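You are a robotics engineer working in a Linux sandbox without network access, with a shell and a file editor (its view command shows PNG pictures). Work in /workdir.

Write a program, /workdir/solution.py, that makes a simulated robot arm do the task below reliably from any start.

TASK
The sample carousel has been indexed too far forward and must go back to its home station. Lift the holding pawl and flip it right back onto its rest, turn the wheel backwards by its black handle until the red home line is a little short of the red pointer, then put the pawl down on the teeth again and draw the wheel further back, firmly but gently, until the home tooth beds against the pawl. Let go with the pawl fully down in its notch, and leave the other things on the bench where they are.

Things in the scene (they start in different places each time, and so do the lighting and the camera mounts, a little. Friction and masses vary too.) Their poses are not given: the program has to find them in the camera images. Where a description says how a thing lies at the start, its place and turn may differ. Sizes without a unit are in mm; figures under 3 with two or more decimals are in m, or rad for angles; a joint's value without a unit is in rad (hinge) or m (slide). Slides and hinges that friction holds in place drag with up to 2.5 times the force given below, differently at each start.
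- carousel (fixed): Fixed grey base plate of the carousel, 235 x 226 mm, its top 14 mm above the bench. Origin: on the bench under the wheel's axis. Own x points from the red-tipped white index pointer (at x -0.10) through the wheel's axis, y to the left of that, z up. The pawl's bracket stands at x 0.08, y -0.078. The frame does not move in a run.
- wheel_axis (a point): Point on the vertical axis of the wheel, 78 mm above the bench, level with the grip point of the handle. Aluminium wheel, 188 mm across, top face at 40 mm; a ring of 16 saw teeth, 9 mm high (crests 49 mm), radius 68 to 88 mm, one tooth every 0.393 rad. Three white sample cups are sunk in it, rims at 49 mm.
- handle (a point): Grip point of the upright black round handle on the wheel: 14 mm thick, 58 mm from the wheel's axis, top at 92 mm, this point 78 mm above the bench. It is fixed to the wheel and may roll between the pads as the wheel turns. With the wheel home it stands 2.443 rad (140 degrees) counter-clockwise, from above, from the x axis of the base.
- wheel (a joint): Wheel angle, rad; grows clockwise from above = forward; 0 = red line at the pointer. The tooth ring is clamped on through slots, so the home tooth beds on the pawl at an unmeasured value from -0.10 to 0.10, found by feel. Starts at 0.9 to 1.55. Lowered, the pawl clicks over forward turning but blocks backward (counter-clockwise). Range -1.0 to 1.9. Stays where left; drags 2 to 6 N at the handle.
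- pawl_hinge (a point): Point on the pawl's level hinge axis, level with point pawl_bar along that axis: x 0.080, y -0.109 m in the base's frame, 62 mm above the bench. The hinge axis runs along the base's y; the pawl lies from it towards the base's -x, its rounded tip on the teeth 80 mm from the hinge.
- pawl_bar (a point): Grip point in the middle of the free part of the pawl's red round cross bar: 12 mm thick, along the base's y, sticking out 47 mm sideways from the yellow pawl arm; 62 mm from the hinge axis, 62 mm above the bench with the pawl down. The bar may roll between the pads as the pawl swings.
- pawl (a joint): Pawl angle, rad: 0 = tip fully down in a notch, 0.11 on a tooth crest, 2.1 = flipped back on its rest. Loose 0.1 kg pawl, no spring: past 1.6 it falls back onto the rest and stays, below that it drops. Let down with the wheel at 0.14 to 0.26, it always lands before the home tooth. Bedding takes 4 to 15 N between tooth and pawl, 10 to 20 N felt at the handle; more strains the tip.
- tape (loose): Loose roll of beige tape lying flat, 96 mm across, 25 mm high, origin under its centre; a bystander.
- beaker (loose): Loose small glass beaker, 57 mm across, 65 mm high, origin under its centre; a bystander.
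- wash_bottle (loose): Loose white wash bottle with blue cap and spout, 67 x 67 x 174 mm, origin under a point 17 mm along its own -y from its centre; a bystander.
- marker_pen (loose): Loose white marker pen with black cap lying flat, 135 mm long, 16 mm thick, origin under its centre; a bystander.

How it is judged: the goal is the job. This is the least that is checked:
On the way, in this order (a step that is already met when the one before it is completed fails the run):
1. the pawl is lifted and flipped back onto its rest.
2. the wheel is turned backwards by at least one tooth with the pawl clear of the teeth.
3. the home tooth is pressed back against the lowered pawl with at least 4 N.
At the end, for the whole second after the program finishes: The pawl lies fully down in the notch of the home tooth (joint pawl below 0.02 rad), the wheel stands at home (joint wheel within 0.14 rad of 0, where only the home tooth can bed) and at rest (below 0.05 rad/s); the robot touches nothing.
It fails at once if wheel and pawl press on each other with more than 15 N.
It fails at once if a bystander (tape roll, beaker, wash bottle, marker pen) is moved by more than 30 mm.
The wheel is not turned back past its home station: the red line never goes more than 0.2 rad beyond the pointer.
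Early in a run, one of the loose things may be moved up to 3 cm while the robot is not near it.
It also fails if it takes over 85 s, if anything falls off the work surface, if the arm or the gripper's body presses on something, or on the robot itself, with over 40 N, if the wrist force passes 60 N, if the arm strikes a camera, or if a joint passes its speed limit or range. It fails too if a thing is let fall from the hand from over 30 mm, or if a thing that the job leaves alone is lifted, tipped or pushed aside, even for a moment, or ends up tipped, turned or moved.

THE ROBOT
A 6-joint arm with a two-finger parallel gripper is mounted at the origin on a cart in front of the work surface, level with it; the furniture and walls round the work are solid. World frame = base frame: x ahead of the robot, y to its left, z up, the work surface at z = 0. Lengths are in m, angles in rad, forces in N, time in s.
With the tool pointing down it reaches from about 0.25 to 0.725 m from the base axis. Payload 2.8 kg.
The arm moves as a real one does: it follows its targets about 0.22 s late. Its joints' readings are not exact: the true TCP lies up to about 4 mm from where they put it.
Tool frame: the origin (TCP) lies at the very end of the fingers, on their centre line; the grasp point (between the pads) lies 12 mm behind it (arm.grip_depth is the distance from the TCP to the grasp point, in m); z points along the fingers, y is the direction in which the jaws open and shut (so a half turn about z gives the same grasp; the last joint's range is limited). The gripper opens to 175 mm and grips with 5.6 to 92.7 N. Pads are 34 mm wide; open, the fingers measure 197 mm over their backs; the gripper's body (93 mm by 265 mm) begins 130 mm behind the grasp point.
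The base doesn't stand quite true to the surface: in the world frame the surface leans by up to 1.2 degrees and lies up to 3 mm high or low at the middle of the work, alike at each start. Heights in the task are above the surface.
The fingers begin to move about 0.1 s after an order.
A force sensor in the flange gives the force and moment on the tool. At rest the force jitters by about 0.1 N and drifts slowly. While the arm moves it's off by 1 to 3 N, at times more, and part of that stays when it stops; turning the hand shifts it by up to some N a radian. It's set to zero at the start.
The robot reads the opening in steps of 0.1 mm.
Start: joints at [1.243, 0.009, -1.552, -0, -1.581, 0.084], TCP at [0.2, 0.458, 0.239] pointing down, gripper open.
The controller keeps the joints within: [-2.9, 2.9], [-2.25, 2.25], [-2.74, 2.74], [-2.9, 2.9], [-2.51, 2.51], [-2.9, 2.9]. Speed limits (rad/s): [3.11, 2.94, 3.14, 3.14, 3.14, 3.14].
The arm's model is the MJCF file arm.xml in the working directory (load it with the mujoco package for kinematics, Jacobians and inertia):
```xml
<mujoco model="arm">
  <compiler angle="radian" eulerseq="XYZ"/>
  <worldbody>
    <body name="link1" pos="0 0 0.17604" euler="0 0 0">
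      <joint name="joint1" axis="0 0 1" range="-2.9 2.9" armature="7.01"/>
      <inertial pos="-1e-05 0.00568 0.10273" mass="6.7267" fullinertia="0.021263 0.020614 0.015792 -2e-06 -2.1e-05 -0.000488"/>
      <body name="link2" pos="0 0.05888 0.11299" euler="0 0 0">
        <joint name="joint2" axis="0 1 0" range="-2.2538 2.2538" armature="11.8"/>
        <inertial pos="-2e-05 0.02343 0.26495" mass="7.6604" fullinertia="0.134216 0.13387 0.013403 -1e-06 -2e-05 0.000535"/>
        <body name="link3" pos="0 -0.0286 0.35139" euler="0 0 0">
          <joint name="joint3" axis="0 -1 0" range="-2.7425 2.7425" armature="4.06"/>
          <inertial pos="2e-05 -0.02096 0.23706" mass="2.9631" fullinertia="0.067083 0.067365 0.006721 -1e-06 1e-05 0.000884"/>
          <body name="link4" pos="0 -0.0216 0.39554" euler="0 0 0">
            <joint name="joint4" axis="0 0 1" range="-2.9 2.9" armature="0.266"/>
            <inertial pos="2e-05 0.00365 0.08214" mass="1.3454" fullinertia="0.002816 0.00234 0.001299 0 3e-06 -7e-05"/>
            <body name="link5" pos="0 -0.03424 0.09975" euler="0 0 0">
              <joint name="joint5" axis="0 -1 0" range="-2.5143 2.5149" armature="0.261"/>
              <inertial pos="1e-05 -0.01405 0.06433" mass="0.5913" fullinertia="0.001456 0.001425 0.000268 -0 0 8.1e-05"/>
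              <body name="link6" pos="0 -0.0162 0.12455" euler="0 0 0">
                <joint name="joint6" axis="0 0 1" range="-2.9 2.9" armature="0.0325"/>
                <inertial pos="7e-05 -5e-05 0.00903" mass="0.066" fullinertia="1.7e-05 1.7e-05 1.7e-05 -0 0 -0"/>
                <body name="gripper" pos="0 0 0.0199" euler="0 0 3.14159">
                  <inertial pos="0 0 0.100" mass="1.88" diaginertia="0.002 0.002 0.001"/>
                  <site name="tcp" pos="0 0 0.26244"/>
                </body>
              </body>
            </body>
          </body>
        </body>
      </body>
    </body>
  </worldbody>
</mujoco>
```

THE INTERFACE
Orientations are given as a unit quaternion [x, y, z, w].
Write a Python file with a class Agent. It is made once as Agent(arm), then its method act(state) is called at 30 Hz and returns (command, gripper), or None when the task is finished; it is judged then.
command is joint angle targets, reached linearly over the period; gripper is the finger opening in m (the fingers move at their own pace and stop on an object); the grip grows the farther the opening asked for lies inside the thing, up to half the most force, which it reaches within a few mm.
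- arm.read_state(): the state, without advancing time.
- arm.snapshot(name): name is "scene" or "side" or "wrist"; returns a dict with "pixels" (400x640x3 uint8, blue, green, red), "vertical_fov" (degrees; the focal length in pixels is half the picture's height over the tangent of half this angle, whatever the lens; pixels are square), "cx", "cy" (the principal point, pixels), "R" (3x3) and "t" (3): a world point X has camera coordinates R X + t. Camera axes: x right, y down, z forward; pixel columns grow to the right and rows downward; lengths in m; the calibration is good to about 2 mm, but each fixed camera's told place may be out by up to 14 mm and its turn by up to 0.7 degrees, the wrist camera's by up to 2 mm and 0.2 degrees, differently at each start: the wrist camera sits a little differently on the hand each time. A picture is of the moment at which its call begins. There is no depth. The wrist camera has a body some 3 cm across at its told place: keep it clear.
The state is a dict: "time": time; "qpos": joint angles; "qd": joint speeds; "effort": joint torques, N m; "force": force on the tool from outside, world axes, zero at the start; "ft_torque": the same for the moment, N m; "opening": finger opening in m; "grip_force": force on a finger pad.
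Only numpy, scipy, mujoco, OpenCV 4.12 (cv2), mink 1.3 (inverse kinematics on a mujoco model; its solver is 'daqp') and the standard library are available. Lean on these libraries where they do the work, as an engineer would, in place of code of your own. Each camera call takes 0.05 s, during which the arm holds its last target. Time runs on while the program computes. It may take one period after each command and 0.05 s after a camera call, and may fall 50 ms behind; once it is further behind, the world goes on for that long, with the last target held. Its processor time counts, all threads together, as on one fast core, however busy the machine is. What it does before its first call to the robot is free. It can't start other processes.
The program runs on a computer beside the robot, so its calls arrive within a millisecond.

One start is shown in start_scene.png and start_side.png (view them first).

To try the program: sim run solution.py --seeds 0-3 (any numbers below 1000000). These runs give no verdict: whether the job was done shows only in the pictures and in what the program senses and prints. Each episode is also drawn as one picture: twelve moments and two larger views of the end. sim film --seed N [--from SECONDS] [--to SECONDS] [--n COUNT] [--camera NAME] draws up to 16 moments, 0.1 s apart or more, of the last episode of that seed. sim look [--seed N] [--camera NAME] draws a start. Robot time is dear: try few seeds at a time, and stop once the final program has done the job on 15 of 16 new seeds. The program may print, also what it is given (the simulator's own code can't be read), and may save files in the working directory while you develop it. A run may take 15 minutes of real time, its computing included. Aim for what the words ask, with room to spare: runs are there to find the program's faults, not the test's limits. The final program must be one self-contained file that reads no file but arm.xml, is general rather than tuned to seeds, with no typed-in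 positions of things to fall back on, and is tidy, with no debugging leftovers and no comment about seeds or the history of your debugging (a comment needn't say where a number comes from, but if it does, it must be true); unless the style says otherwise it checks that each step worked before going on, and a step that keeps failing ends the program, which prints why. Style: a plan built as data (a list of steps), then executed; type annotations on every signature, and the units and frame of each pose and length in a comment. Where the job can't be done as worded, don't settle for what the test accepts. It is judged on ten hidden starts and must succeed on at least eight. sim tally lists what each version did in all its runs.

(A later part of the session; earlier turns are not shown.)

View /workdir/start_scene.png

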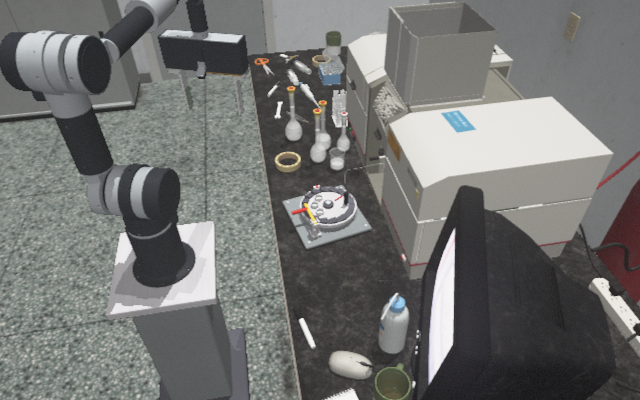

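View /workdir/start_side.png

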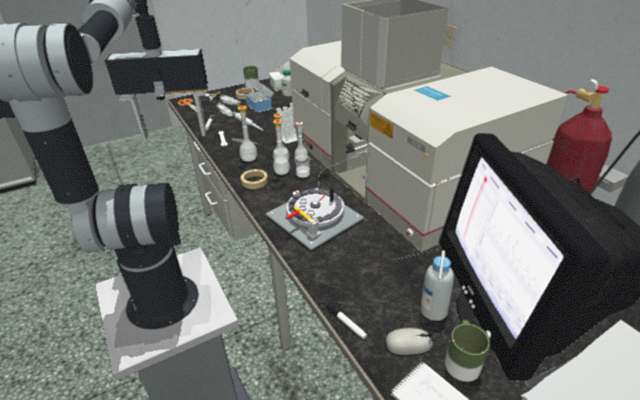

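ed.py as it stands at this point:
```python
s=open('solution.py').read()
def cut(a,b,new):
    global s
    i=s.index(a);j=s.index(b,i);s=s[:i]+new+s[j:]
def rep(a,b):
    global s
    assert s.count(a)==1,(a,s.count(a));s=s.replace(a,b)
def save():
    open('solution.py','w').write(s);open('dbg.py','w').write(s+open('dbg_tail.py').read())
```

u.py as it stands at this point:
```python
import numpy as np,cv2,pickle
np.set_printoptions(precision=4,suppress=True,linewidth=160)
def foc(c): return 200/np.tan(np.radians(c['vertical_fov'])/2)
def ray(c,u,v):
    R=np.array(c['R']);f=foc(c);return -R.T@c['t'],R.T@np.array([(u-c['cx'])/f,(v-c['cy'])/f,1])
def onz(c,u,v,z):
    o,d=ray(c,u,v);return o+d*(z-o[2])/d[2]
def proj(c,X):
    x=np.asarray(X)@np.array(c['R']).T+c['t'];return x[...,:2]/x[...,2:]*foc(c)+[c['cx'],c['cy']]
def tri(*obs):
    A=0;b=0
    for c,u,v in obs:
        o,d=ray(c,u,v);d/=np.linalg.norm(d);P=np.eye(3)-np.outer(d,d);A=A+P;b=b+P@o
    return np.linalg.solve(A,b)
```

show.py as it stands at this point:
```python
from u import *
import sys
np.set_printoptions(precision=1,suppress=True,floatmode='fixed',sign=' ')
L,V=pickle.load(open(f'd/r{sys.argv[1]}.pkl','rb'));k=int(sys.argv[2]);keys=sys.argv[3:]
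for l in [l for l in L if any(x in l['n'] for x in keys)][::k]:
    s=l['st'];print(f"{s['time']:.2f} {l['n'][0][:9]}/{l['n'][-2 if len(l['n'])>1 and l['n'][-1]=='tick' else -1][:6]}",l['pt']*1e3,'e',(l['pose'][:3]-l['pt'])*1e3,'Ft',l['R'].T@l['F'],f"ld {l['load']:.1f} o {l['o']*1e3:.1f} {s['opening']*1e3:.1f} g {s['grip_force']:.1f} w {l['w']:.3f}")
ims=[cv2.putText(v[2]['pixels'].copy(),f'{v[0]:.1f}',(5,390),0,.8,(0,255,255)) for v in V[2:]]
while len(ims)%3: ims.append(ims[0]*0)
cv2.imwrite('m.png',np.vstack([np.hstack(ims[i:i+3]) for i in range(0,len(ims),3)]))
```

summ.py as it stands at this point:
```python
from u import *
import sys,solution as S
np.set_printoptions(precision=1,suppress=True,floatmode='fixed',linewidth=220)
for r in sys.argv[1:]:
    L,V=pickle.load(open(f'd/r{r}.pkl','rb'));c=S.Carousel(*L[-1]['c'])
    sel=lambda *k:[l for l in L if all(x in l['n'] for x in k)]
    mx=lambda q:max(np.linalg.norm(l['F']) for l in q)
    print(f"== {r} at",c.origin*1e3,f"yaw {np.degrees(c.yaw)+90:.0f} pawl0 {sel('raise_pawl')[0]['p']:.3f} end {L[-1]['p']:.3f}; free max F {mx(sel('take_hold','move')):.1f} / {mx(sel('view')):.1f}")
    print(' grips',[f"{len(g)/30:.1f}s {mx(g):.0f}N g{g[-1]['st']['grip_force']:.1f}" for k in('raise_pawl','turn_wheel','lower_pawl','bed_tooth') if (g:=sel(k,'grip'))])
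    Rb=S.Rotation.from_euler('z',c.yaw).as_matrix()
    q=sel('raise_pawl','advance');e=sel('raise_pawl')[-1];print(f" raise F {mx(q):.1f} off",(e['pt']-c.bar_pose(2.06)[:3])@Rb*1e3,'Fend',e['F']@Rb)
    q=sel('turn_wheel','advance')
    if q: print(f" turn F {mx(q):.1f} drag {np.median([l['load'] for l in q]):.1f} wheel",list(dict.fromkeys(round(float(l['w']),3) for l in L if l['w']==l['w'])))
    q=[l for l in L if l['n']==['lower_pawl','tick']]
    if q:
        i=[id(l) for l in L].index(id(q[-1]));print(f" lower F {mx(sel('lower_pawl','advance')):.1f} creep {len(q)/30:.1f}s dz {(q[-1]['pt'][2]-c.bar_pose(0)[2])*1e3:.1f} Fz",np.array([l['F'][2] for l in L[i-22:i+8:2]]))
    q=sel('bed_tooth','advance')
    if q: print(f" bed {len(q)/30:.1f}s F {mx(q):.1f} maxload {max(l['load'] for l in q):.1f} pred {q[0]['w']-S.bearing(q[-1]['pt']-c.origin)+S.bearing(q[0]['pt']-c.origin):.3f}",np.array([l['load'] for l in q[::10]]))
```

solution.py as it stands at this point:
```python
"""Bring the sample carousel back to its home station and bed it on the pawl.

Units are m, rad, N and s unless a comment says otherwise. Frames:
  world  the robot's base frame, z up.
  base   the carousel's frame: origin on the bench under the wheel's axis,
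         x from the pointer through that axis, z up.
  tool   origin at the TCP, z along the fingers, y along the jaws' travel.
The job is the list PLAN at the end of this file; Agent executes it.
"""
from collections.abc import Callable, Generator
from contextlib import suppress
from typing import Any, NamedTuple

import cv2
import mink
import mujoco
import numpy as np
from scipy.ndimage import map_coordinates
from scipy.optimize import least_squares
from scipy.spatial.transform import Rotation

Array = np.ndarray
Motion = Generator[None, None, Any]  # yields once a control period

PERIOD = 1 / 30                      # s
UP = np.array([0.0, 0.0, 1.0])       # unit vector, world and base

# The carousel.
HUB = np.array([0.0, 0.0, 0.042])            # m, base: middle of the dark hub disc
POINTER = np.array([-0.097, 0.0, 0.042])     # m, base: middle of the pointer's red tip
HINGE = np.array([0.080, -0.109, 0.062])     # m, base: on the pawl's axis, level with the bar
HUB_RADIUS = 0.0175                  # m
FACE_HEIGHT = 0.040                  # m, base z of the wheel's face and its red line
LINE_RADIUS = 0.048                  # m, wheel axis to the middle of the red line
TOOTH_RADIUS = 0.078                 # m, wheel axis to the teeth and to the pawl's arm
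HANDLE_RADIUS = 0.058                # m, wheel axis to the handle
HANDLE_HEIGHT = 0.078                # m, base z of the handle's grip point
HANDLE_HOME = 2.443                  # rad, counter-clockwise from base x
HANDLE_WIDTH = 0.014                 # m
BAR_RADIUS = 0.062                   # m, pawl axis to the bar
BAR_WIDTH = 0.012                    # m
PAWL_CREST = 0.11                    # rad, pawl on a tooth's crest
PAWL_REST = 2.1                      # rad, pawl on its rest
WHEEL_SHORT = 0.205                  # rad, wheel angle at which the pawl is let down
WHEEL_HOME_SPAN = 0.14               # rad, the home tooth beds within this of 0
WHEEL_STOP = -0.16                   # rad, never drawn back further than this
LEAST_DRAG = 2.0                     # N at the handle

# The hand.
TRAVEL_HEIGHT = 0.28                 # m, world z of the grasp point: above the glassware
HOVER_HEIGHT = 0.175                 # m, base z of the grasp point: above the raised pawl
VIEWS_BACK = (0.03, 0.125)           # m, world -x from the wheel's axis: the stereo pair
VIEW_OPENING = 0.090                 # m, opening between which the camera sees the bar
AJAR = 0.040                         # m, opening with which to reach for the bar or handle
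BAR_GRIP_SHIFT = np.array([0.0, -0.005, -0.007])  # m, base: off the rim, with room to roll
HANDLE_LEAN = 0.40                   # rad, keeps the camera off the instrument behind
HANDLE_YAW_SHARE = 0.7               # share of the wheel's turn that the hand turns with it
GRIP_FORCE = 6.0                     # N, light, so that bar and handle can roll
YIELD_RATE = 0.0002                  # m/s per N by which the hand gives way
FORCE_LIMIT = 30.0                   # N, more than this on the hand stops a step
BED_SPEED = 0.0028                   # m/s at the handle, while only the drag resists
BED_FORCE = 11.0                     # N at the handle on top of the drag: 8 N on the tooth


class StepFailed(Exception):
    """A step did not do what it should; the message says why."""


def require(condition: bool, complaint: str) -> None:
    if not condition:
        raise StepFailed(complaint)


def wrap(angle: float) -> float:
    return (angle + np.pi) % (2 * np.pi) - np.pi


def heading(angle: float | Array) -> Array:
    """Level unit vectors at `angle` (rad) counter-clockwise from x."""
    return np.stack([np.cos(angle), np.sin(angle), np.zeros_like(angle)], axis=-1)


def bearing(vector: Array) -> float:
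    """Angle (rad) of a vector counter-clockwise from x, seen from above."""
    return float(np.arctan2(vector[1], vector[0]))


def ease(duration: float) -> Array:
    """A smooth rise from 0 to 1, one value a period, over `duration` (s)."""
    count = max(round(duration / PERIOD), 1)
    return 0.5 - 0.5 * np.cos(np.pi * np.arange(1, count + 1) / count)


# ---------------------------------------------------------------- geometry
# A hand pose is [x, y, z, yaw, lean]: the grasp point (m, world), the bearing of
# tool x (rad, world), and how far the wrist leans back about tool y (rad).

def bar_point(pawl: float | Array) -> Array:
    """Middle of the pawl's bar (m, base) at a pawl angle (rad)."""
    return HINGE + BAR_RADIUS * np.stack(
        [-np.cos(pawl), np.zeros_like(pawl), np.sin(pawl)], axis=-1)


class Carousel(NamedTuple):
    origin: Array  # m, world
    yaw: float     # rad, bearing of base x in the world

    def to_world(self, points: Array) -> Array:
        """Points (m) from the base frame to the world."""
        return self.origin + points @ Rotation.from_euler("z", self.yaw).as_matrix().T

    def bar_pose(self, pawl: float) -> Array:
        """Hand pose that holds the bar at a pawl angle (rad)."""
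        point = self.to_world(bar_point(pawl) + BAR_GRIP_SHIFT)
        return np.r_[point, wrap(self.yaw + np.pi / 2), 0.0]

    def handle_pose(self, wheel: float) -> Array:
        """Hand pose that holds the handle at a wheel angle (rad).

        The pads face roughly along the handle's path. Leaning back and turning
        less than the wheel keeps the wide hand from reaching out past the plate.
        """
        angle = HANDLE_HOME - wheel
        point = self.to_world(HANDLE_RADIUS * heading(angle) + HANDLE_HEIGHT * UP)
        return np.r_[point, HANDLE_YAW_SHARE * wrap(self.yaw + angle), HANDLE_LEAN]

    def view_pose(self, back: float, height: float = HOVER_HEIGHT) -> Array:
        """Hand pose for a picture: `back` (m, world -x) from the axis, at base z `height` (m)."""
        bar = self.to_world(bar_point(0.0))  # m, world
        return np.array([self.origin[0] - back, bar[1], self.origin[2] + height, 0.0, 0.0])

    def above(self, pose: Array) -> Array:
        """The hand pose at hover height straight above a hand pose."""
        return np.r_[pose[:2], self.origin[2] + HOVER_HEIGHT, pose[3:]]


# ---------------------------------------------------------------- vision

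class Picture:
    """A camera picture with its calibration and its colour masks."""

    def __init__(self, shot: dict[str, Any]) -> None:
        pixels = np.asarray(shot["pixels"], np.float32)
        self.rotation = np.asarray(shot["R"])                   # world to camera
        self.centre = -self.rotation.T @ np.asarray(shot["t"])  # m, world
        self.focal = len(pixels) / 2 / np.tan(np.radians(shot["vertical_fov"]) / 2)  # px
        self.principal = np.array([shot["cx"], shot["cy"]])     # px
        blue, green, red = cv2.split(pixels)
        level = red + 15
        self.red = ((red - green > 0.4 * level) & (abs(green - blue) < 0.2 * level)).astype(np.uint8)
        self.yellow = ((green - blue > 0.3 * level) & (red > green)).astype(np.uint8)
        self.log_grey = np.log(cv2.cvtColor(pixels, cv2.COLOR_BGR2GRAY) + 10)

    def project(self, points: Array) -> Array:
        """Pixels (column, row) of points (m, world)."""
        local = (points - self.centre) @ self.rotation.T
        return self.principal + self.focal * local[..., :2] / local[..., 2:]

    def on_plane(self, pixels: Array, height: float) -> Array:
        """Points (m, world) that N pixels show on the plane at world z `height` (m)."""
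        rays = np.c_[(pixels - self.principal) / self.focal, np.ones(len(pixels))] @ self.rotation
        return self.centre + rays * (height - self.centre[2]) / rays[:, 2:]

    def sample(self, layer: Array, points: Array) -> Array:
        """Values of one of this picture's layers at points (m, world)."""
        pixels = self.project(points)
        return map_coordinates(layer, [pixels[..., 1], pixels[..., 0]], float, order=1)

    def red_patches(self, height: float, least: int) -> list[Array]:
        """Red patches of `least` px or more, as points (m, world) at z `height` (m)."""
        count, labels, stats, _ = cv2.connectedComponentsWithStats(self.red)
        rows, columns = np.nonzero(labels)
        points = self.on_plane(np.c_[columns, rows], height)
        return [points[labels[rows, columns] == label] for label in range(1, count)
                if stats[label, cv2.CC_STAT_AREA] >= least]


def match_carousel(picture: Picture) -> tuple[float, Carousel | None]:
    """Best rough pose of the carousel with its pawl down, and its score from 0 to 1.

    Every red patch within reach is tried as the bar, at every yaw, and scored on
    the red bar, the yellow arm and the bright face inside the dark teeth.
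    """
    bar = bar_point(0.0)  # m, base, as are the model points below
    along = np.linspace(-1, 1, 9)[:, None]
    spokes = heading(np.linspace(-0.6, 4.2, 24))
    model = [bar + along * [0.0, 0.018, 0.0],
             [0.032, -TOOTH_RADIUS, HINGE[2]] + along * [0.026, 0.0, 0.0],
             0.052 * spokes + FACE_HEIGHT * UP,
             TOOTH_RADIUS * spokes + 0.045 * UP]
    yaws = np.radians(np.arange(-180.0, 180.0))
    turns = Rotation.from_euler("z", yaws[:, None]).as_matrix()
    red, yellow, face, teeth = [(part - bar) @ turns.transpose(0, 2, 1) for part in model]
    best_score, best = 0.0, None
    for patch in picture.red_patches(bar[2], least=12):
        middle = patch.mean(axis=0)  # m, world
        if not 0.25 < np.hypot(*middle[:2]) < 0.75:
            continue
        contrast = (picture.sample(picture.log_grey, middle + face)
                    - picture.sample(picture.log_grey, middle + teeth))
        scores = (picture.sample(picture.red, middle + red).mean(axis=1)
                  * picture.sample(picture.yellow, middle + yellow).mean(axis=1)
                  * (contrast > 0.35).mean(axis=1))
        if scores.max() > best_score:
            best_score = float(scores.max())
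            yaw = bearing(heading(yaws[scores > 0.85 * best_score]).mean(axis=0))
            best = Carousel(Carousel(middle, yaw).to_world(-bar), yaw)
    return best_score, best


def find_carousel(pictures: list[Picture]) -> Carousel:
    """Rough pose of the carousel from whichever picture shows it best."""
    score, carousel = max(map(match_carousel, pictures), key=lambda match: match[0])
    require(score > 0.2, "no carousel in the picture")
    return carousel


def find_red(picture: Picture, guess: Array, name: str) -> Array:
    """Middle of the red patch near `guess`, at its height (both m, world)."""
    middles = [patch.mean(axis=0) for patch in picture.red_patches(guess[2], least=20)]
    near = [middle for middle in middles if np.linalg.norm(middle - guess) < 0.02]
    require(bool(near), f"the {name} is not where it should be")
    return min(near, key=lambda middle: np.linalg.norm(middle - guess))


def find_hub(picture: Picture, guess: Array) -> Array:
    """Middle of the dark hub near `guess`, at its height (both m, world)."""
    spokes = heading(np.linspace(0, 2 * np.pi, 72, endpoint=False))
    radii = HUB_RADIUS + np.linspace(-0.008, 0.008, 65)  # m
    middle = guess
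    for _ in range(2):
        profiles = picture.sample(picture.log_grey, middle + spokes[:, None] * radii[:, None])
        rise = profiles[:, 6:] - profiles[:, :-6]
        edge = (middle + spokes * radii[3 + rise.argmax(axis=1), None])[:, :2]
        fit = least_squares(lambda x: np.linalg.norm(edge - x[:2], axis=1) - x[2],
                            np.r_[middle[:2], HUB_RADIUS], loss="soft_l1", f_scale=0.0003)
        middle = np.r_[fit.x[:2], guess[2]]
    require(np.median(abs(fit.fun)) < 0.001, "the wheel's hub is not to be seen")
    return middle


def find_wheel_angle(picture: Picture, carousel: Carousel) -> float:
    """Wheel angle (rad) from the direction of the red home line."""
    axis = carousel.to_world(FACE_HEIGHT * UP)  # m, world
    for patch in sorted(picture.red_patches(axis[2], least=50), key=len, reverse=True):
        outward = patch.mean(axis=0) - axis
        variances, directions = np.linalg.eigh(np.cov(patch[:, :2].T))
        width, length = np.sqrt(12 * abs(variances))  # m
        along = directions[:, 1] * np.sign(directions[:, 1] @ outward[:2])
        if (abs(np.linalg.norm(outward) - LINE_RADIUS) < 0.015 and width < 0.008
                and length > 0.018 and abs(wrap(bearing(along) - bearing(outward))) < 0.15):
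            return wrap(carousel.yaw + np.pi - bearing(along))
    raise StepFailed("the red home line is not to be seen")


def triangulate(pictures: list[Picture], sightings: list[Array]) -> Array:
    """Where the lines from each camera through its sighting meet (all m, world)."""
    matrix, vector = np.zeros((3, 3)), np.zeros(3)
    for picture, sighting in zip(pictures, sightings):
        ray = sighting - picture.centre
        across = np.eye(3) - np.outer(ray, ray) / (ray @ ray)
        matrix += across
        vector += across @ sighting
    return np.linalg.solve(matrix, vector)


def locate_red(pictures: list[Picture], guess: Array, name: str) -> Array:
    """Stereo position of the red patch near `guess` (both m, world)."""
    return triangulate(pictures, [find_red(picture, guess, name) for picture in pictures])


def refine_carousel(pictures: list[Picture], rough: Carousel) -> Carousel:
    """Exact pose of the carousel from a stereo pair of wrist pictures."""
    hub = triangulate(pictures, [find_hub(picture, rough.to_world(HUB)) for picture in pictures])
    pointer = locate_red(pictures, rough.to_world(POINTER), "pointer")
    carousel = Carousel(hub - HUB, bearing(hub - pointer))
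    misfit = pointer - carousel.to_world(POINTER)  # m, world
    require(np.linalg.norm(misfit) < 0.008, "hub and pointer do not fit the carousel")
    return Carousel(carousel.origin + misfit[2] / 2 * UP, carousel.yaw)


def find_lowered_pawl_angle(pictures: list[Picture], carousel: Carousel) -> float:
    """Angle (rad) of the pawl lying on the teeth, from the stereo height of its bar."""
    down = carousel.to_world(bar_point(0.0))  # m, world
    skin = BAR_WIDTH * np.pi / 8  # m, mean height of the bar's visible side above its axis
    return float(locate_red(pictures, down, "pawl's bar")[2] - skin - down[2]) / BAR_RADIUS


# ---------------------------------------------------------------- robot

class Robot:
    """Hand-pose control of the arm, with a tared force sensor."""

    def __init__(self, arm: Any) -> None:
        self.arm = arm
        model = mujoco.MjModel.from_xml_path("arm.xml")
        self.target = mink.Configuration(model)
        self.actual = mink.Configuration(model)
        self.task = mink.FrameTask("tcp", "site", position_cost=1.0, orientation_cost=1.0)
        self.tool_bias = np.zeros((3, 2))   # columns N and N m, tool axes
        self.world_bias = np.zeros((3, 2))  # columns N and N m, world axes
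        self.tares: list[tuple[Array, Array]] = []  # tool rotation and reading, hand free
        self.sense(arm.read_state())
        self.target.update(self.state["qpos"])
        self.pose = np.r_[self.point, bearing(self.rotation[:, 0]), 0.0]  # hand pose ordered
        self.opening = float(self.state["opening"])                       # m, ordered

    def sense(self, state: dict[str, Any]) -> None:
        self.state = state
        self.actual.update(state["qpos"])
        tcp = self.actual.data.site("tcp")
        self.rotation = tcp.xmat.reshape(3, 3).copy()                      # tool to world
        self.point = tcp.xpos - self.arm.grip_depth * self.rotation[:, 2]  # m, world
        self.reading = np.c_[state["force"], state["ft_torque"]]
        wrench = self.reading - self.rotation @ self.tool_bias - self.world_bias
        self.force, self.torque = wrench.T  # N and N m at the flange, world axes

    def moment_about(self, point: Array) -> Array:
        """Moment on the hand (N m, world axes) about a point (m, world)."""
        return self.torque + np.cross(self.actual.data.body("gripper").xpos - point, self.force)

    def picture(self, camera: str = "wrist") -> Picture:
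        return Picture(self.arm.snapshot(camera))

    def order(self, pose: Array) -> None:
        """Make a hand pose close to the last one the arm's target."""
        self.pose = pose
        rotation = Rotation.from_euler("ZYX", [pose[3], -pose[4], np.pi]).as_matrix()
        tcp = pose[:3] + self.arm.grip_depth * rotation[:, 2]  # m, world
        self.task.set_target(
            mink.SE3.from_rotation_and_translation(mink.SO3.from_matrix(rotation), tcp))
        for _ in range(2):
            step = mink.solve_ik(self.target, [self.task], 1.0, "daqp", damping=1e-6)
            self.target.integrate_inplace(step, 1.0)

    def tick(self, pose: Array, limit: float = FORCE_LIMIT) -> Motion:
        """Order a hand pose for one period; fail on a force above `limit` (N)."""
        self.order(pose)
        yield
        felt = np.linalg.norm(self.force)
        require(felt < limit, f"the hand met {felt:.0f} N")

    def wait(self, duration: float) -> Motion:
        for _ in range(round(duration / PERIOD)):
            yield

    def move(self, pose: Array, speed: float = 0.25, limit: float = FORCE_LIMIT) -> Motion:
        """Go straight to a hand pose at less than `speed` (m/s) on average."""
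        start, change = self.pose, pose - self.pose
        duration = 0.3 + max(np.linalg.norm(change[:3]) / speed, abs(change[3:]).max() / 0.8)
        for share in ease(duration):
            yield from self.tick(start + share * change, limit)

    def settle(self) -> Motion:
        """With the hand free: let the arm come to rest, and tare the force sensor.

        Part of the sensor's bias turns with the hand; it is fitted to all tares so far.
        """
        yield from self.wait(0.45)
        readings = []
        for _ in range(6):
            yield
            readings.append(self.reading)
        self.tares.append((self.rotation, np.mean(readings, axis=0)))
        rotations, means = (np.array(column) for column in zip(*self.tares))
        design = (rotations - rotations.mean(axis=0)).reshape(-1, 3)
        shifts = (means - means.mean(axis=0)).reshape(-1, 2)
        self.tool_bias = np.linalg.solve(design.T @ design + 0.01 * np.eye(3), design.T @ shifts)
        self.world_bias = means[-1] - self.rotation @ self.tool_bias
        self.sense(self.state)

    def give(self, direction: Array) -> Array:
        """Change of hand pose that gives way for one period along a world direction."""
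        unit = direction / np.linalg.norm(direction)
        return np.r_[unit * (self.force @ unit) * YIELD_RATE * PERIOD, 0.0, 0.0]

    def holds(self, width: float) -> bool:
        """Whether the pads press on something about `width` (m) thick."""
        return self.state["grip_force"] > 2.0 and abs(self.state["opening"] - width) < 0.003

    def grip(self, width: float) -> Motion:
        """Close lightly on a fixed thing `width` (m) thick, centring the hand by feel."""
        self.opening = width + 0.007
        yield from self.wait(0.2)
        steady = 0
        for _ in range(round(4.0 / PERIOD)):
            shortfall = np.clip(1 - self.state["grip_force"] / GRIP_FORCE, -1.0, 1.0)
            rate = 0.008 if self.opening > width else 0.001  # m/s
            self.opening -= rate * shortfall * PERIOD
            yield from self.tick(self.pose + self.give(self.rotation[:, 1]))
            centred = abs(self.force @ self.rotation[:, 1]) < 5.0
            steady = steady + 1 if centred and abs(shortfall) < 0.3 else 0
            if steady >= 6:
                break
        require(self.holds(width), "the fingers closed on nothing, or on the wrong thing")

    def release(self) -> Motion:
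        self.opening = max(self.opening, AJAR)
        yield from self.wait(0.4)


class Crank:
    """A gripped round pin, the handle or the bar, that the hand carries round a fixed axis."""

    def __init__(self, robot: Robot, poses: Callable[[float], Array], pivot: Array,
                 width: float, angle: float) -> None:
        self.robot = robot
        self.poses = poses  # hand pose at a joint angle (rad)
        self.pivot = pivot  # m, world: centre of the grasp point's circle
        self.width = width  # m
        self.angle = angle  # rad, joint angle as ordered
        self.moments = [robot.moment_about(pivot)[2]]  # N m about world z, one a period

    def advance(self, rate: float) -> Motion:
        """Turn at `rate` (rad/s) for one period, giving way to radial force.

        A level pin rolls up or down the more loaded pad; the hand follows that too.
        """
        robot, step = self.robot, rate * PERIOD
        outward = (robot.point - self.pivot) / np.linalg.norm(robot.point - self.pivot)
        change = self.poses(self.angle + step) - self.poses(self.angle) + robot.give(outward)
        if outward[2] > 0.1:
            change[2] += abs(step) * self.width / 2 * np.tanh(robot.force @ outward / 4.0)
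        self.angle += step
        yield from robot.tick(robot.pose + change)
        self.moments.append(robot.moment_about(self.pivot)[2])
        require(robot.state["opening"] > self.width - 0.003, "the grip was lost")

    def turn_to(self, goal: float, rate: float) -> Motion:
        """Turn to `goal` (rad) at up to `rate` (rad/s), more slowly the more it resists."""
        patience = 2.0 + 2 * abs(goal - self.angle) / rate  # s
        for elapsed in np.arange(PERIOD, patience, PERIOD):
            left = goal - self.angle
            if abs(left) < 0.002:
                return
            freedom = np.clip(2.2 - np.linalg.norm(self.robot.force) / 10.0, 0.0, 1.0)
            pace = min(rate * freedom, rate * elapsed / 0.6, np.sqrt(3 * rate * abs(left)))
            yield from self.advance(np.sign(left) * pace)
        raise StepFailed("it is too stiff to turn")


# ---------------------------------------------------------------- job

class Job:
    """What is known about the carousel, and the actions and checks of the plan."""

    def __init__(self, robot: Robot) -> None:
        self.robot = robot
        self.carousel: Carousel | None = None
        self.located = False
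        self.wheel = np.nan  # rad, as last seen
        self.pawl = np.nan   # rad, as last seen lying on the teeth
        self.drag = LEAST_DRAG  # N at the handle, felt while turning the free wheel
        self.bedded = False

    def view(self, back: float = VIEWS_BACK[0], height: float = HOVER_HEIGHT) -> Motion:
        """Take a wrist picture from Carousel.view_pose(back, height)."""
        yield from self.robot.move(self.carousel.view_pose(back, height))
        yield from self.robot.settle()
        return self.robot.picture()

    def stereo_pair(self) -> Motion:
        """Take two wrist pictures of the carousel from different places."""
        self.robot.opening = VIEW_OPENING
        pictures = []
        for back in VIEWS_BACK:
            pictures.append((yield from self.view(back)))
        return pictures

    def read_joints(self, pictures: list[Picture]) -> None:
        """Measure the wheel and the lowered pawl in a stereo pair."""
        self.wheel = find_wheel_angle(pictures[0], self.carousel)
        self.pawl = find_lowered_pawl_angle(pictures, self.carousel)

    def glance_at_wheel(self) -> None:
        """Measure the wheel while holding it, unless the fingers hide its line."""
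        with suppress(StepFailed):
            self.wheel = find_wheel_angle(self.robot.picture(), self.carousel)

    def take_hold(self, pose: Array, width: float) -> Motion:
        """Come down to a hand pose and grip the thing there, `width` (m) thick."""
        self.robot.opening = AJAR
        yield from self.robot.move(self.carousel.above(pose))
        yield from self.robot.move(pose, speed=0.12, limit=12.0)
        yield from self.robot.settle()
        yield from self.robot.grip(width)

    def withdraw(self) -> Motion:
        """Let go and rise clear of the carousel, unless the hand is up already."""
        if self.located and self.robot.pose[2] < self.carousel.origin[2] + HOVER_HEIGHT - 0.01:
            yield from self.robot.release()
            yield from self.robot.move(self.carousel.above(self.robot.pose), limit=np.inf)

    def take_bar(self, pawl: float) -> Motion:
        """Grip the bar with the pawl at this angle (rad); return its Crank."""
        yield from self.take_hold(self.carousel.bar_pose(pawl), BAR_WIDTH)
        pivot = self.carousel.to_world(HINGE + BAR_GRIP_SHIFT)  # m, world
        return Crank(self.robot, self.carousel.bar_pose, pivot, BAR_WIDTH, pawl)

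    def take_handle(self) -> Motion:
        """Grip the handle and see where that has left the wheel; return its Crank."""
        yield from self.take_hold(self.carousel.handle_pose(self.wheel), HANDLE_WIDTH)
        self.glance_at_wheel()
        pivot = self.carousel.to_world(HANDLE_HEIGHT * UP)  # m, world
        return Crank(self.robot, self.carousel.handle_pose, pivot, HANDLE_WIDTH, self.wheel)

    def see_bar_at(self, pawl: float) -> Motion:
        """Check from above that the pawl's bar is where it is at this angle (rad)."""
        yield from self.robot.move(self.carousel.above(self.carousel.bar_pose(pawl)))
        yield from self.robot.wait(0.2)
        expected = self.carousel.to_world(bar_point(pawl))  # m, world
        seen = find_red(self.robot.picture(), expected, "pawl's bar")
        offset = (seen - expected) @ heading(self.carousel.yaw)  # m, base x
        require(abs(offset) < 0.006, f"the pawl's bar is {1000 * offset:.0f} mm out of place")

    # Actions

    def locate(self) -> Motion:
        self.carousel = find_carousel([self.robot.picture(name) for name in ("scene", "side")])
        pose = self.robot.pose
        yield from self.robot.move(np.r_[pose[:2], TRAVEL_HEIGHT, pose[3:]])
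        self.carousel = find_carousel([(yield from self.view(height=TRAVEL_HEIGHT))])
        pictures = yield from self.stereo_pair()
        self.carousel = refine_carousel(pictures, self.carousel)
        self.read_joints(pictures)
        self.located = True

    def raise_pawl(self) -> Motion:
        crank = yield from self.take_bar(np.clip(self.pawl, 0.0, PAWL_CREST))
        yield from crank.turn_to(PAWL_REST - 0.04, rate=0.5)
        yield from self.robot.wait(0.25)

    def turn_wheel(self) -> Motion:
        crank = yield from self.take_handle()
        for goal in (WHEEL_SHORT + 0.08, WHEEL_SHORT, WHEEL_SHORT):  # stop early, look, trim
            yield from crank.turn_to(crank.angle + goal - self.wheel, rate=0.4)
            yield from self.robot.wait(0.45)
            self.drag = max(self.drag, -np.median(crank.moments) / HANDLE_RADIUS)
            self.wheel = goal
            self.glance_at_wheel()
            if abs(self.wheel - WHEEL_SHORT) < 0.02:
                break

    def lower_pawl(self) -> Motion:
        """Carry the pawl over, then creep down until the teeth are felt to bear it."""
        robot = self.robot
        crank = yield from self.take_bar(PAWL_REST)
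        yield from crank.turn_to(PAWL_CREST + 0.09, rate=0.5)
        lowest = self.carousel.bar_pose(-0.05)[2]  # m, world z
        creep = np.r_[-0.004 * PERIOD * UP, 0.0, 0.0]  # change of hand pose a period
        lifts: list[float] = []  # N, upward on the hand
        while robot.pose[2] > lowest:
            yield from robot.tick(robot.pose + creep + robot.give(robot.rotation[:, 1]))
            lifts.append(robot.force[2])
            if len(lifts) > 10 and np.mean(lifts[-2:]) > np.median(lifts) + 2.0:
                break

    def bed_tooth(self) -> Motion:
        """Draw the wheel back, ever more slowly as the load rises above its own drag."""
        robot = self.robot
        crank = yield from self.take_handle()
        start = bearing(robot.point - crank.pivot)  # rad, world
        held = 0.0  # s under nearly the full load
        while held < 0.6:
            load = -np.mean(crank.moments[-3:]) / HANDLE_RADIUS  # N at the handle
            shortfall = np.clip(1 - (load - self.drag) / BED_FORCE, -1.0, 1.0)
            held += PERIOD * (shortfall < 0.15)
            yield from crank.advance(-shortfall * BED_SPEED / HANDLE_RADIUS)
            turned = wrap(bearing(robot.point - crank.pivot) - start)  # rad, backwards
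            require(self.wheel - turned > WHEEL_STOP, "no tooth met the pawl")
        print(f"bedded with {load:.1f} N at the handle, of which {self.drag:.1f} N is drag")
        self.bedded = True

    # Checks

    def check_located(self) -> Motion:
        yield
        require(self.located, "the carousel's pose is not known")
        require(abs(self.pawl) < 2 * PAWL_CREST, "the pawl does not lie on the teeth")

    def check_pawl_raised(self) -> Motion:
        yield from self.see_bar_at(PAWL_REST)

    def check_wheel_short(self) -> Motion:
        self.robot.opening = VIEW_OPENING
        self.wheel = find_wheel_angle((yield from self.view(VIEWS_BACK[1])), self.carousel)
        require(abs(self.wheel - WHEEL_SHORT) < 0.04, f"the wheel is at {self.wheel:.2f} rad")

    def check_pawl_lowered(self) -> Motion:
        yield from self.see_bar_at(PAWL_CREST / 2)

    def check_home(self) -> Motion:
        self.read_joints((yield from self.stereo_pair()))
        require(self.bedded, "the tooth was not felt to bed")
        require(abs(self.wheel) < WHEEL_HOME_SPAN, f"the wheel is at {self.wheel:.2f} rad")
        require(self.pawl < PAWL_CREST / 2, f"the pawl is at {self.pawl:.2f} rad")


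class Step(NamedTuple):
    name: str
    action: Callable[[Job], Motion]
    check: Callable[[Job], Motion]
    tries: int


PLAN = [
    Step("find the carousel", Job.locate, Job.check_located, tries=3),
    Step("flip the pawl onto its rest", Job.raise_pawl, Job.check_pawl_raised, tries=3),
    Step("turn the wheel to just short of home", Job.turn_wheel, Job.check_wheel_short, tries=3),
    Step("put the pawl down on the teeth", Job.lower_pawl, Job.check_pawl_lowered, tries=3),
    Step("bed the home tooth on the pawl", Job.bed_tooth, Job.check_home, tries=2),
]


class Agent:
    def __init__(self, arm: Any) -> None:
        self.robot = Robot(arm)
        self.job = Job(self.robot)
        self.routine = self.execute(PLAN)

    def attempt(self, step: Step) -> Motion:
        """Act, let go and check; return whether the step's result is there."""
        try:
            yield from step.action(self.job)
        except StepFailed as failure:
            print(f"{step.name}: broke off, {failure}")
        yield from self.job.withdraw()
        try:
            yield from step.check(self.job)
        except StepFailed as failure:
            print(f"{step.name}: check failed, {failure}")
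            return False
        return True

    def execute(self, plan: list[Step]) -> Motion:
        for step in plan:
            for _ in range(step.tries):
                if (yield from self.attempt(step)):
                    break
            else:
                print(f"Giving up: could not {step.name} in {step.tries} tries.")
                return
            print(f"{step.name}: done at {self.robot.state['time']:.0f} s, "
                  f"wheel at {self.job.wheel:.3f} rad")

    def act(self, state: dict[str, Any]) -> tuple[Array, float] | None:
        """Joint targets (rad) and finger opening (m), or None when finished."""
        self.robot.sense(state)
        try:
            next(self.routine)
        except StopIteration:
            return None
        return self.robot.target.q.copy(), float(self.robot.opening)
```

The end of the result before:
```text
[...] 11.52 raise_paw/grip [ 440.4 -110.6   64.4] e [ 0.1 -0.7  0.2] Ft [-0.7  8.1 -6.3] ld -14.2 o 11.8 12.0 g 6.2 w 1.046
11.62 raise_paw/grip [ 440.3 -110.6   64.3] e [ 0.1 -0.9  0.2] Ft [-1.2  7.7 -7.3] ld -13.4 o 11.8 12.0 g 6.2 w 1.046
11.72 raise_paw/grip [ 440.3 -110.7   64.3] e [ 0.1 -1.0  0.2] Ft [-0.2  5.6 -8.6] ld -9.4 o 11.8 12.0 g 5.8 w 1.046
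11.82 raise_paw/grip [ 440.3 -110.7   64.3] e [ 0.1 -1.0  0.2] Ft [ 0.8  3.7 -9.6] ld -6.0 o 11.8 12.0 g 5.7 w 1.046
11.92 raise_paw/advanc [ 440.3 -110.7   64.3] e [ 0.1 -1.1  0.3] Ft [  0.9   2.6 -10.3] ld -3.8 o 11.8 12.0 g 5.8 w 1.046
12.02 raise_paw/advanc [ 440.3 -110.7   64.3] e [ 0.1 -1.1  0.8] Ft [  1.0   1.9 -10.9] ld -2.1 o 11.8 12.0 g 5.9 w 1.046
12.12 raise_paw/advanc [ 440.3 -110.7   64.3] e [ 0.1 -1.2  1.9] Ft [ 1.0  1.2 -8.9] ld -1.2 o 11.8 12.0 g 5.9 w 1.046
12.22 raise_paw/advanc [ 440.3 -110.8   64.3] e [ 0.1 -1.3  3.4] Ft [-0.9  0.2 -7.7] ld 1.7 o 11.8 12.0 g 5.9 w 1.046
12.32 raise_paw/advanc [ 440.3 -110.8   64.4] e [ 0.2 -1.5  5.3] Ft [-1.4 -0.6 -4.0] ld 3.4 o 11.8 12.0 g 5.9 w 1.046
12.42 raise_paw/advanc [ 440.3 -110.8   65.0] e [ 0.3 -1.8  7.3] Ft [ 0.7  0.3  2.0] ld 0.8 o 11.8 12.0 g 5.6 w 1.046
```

```bash
cd /workdir; python - <<'E'
from ed import *
cut('    def grip(','    def release','''    def grip(self, width: float, rise: float) -> Motion:
        """Close lightly on a thing `width` (m) thick, giving way sideways to centre on it.

        Meanwhile the hand goes up at `rise` (m/s), so as not to bear down on the thing.
        """
        self.opening = width + 0.007
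        yield from self.wait(0.2)
        lift = np.r_[rise * PERIOD * UP, 0.0, 0.0]  # change of hand pose a period
        steady = 0
        for _ in range(round(3.0 / PERIOD)):
            shortfall = np.clip(1 - self.state["grip_force"] / GRIP_FORCE, -1.0, 1.0)
            rate = 0.008 if self.opening > width else 0.001  # m/s
            self.opening -= rate * shortfall * PERIOD
            yield from self.tick(self.pose + lift + self.give(self.rotation[:, 1]))
            steady = steady + 1 if self.opening < width and abs(shortfall) < 0.3 else 0
            if steady >= 6:
                break
        require(self.holds(width), "the fingers closed on nothing, or on the wrong thing")

''')
rep('''    def take_hold(self, pose: Array, width: float) -> Motion:
        """Come down to a hand pose and grip the thing there, `width` (m) thick."""''','''    def take_hold(self, pose: Array, width: float, rise: float = 0.0) -> Motion:
        """Come down to a hand pose and grip a thing `width` (m) thick, rising at `rise` (m/s)."""''')
rep('robot.grip(width)','robot.grip(width, rise)')
rep('''        yield from self.take_hold(self.carousel.bar_pose(pawl), BAR_WIDTH)''','''        rise = 0.0015 if pawl <= PAWL_CREST else 0.0  # m/s, spares the tip on the teeth
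        yield from self.take_hold(self.carousel.bar_pose(pawl), BAR_WIDTH, rise)''')
rep('PAWL_CREST + 0.09','PAWL_CREST + 0.18')
rep('np.median(lifts) + 2.0','min(np.median(lifts), 2.0) + 2.0')
rep("skin = BAR_WIDTH * np.pi / 8  # m, mean height of the bar's visible side above its axis","skin = 0.0025  # m, by which the bar's visible upper side reads above its axis")
save()
from u import *
rows=[]
X,Y=np.meshgrid(np.arange(.70,.33,-.001),np.arange(.5,-.45,-.001),indexing='ij')
for r in (2,3,4,5):
    L,V=pickle.load(open(f'd/r{r}.pkl','rb'));row=[]
    for a,b in ((3,-2),(4,-1)):
        g=[cv2.remap(cv2.cvtColor(V[i][2]['pixels'],6),proj(V[i][2],np.stack([X,Y,X*0+.015],-1)).astype(np.float32),None,1) for i in (a,b)]
        row.append(np.dstack([g[0],g[0],g[1]]))
    rows.append(np.hstack(row))
cv2.imwrite('m.png',np.vstack(rows))
E
sim run dbg.py --seeds 17; sim tally | tail -2; sim run dbg.py --seeds 19;  sim tally | tail -2; python summ.py 6 7; python show.py 6 3 raise_pawl | sed -n 28,52p >/tmp/o; cat /tmp/o; cp m.png m2.png
```

```text
seed 17: ran (59.8 s)
  peaks (forces smoothed over 0.04 s; joint_speed as a share of its limit): {'wrist_N': 15.44, 'joint_speed': 0.37}
  printed:
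    find the carousel: done at 7 s, wheel at 1.046 rad
    flip the pawl onto its rest: done at 17 s, wheel at 1.046 rad
    turn the wheel to just short of home: done at 28 s, wheel at 0.193 rad
    put the pawl down on the teeth: done at 42 s, wheel at 0.193 rad
    bedded with 15.1 N at the handle, of which 5.0 N is drag
    bed the home tooth on the pawl: done at 58 s, wheel at -0.023 rad
    log 6 Carousel(origin=array([ 0.55208288, -0.08098102,  0.0070819 ]), yaw=-1.4787986515167437) -0.022185568931978424
seed 17 drawn, picture: /workdir/pics/film_9_17.png
1 run
version 6, dbg.py: 1 runs, on seeds 17; peak wrist force 15 N, highest fall 0 mm, largest shift of a thing to be left alone 0 mm
The program as it stands hasn't run.
seed 19: ran (57.67 s)
  peaks (forces smoothed over 0.04 s; joint_speed as a share of its limit): {'wrist_N': 15.47, 'joint_speed': 0.35}
  printed:
    find the carousel: done at 6 s, wheel at 1.108 rad
    flip the pawl onto its rest: done at 17 s, wheel at 1.108 rad
    turn the wheel to just short of home: done at 29 s, wheel at 0.181 rad
    put the pawl down on the teeth: done at 42 s, wheel at 0.181 rad
    bedded with 15.1 N at the handle, of which 4.9 N is drag
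    bed the home tooth on the pawl: done at 56 s, wheel at 0.038 rad
    log 7 Carousel(origin=array([5.26963725e-01, 1.89595742e-01, 4.74555340e-04]), yaw=-1.2133843512043048) 0.011427160498981051
seed 19 drawn, picture: /workdir/pics/film_10_19.png
1 run
version 6, dbg.py: 2 runs, on seeds 17,19; peak wrist force 16 N, highest fall 0 mm, largest shift of a thing to be left alone 0 mm
The program as it stands hasn't run.
== 6 at [552.1 -81.0   7.1] yaw 5 pawl0 0.075 end -0.022; free max F 2.7 / 5.2
 grips ['1.5s 10N g4.4', '1.5s 5N g7.2', '1.7s 2N g6.1', '1.7s 7N g6.5']
 raise F 10.3 off [ 0.6 -0.7  5.5] Fend [-0.4 -2.9 -0.3]
 turn F 13.4 drag 5.0 wheel [1.046, 1.042, 0.316, 0.212, 0.193, 0.208, -0.023]
 lower F 7.5 creep 3.8s dz 5.4 Fz [ 0.0 -0.3  0.5  0.3 -0.3 -0.0 -0.2 -0.2 -0.5 -0.3  0.1  2.3  4.6  7.2 -1.4]
 bed 7.4s F 15.6 maxload 15.5 pred -0.021 [-4.5 -3.1  4.4  4.2  4.5  5.2  4.7  5.4  4.4  4.9  5.5  4.8  4.4  4.5  5.6  6.2 10.3 11.8 12.7 13.6 14.3 15.1 15.2]
== 7 at [527.0 189.6   0.5] yaw 20 pawl0 0.087 end 0.011; free max F 3.1 / 3.4
 grips ['2.0s 8N g6.0', '1.6s 5N g6.3', '1.6s 2N g6.4', '1.5s 5N g6.3']
 raise F 8.8 off [ 1.2 -0.3  6.3] Fend [-0.5  1.9  1.2]
 turn F 13.9 drag 4.9 wheel [1.108, 1.096, 0.313, 0.199, 0.181, 0.197, 0.038]
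 lower F 5.7 creep 3.2s dz 6.6 Fz [ 0.7  0.6  0.7  0.9  1.1  0.5  0.8  0.8  1.0  0.8  0.4  2.6  5.4  7.3 -0.4]
 bed 5.7s F 16.0 maxload 15.4 pred 0.048 [ 4.8  5.2  5.7  5.0  5.2  5.6  4.6  4.4  5.2  5.0  4.9  6.8  9.9 11.7 13.3 14.3 14.8 15.4]
9.72 raise_paw/grip [ 440.3 -109.6   66.8] e [-0.0  0.1  0.3] Ft [-0.6  0.2 -0.4] ld -0.0 o 17.4 18.9 g 0.0 w 1.046
9.82 raise_paw/grip [ 440.3 -109.6   66.8] e [-0.0  0.1  0.4] Ft [-0.1  0.0  0.2] ld -0.3 o 16.6 17.9 g 0.0 w 1.046
9.92 raise_paw/grip [ 440.2 -109.6   66.8] e [-0.0  0.1  0.6] Ft [ 0.0 -0.2 -0.1] ld 0.3 o 15.8 17.1 g 0.0 w 1.046
10.02 raise_paw/grip [ 440.3 -109.6   66.8] e [-0.0  0.1  0.7] Ft [-0.5  0.2  0.2] ld -0.2 o 15.0 16.3 g 0.0 w 1.046
10.12 raise_paw/grip [ 440.2 -109.6   66.8] e [-0.0  0.1  0.9] Ft [-0.4 -0.1  0.0] ld 0.5 o 14.2 15.6 g 0.0 w 1.046
10.22 raise_paw/grip [ 440.2 -109.6   66.8] e [-0.0  0.1  1.0] Ft [-0.2 -0.0 -0.3] ld 0.1 o 13.4 14.7 g 0.0 w 1.046
10.32 raise_paw/grip [ 440.3 -109.7   66.8] e [-0.0  0.2  1.2] Ft [-0.0  2.6  0.8] ld -4.9 o 12.7 13.9 g 1.7 w 1.046
10.42 raise_paw/grip [ 440.3 -110.1   66.8] e [-0.0  0.4  1.2] Ft [ 1.4  5.7  0.8] ld -12.2 o 12.2 13.2 g 2.8 w 1.046
10.52 raise_paw/grip [ 440.3 -110.3   66.9] e [-0.1  0.6  1.3] Ft [ 2.6  7.6  1.4] ld -16.3 o 11.9 12.6 g 3.6 w 1.046
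10.62 raise_paw/grip [ 440.3 -110.5   66.9] e [-0.0  0.6  1.5] Ft [ 3.2  9.0  1.3] ld -19.1 o 11.9 12.1 g 4.2 w 1.046
10.72 raise_paw/grip [ 440.3 -110.6   66.9] e [-0.0  0.5  1.6] Ft [ 3.1  8.9  2.1] ld -18.9 o 11.9 12.1 g 4.4 w 1.046
10.82 raise_paw/advanc [ 440.3 -110.6   66.9] e [-0.0  0.3  1.8] Ft [ 3.3  8.7  1.5] ld -18.5 o 11.8 12.0 g 4.4 w 1.046
10.92 raise_paw/advanc [ 440.4 -110.6   67.0] e [-0.0  0.1  2.2] Ft [ 1.5  8.9  1.6] ld -18.0 o 11.8 12.0 g 4.2 w 1.046
11.02 raise_paw/advanc [ 440.4 -110.6   67.0] e [-0.0 -0.2  3.2] Ft [ 0.7  8.5  1.8] ld -16.6 o 11.8 12.0 g 4.2 w 1.046
11.12 raise_paw/advanc [ 440.4 -110.6   67.3] e [ 0.0 -0.5  4.4] Ft [ 0.8  9.2  1.9] ld -17.9 o 11.8 12.0 g 4.6 w 1.046
11.22 raise_paw/advanc [ 440.3 -110.7   67.9] e [ 0.1 -0.9  5.9] Ft [ 1.1  8.8  1.8] ld -17.1 o 11.8 12.0 g 4.6 w 1.046
11.32 raise_paw/advanc [ 440.3 -110.8   68.9] e [ 0.1 -1.5  7.2] Ft [ 0.7  9.8  2.4] ld -18.9 o 11.8 12.0 g 4.9 w 1.046
11.42 raise_paw/advanc [ 440.3 -111.1   70.6] e [ 0.2 -2.1  8.2] Ft [ 1.3  8.8  2.9] ld -17.3 o 11.8 12.0 g 4.3 w 1.046
11.52 raise_paw/advanc [ 440.3 -111.5   72.7] e [ 0.4 -2.6  8.7] Ft [ 1.3  5.1  2.8] ld -9.9 o 11.8 12.0 g 3.8 w 1.046
11.62 raise_paw/advanc [ 440.3 -112.0   75.2] e [ 0.5 -3.1  9.0] Ft [ 1.2  2.4  2.9] ld -4.6 o 11.8 12.0 g 3.5 w 1.046
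11.72 raise_paw/advanc [ 440.3 -112.8   78.4] e [ 0.6 -3.5  8.4] Ft [ 1.6  1.0  1.6] ld -2.0 o 11.8 12.0 g 3.2 w 1.046
11.82 raise_paw/advanc [ 440.3 -113.8   81.9] e [ 0.6 -3.9  7.8] Ft [ 1.8 -1.4  0.9] ld 2.2 o 11.8 12.0 g 3.0 w 1.046
11.92 raise_paw/advanc [ 440.4 -114.8   85.1] e [ 0.7 -4.1  7.6] Ft [ 1.3 -4.4 -0.1] ld 8.1 o 11.8 12.0 g 3.1 w 1.046
12.02 raise_paw/advanc [ 440.5 -116.0   88.2] e [ 0.8 -4.4  7.5] Ft [-0.1 -5.7 -1.9] ld 11.2 o 11.8 12.0 g 3.4 w 1.046
12.12 raise_paw/advanc [ 440.6 -117.3   91.2] e [ 0.8 -4.7  7.4] Ft [ 0.5 -6.0 -1.7] ld 11.3 o 11.8 12.0 g 3.5 w 1.046
```

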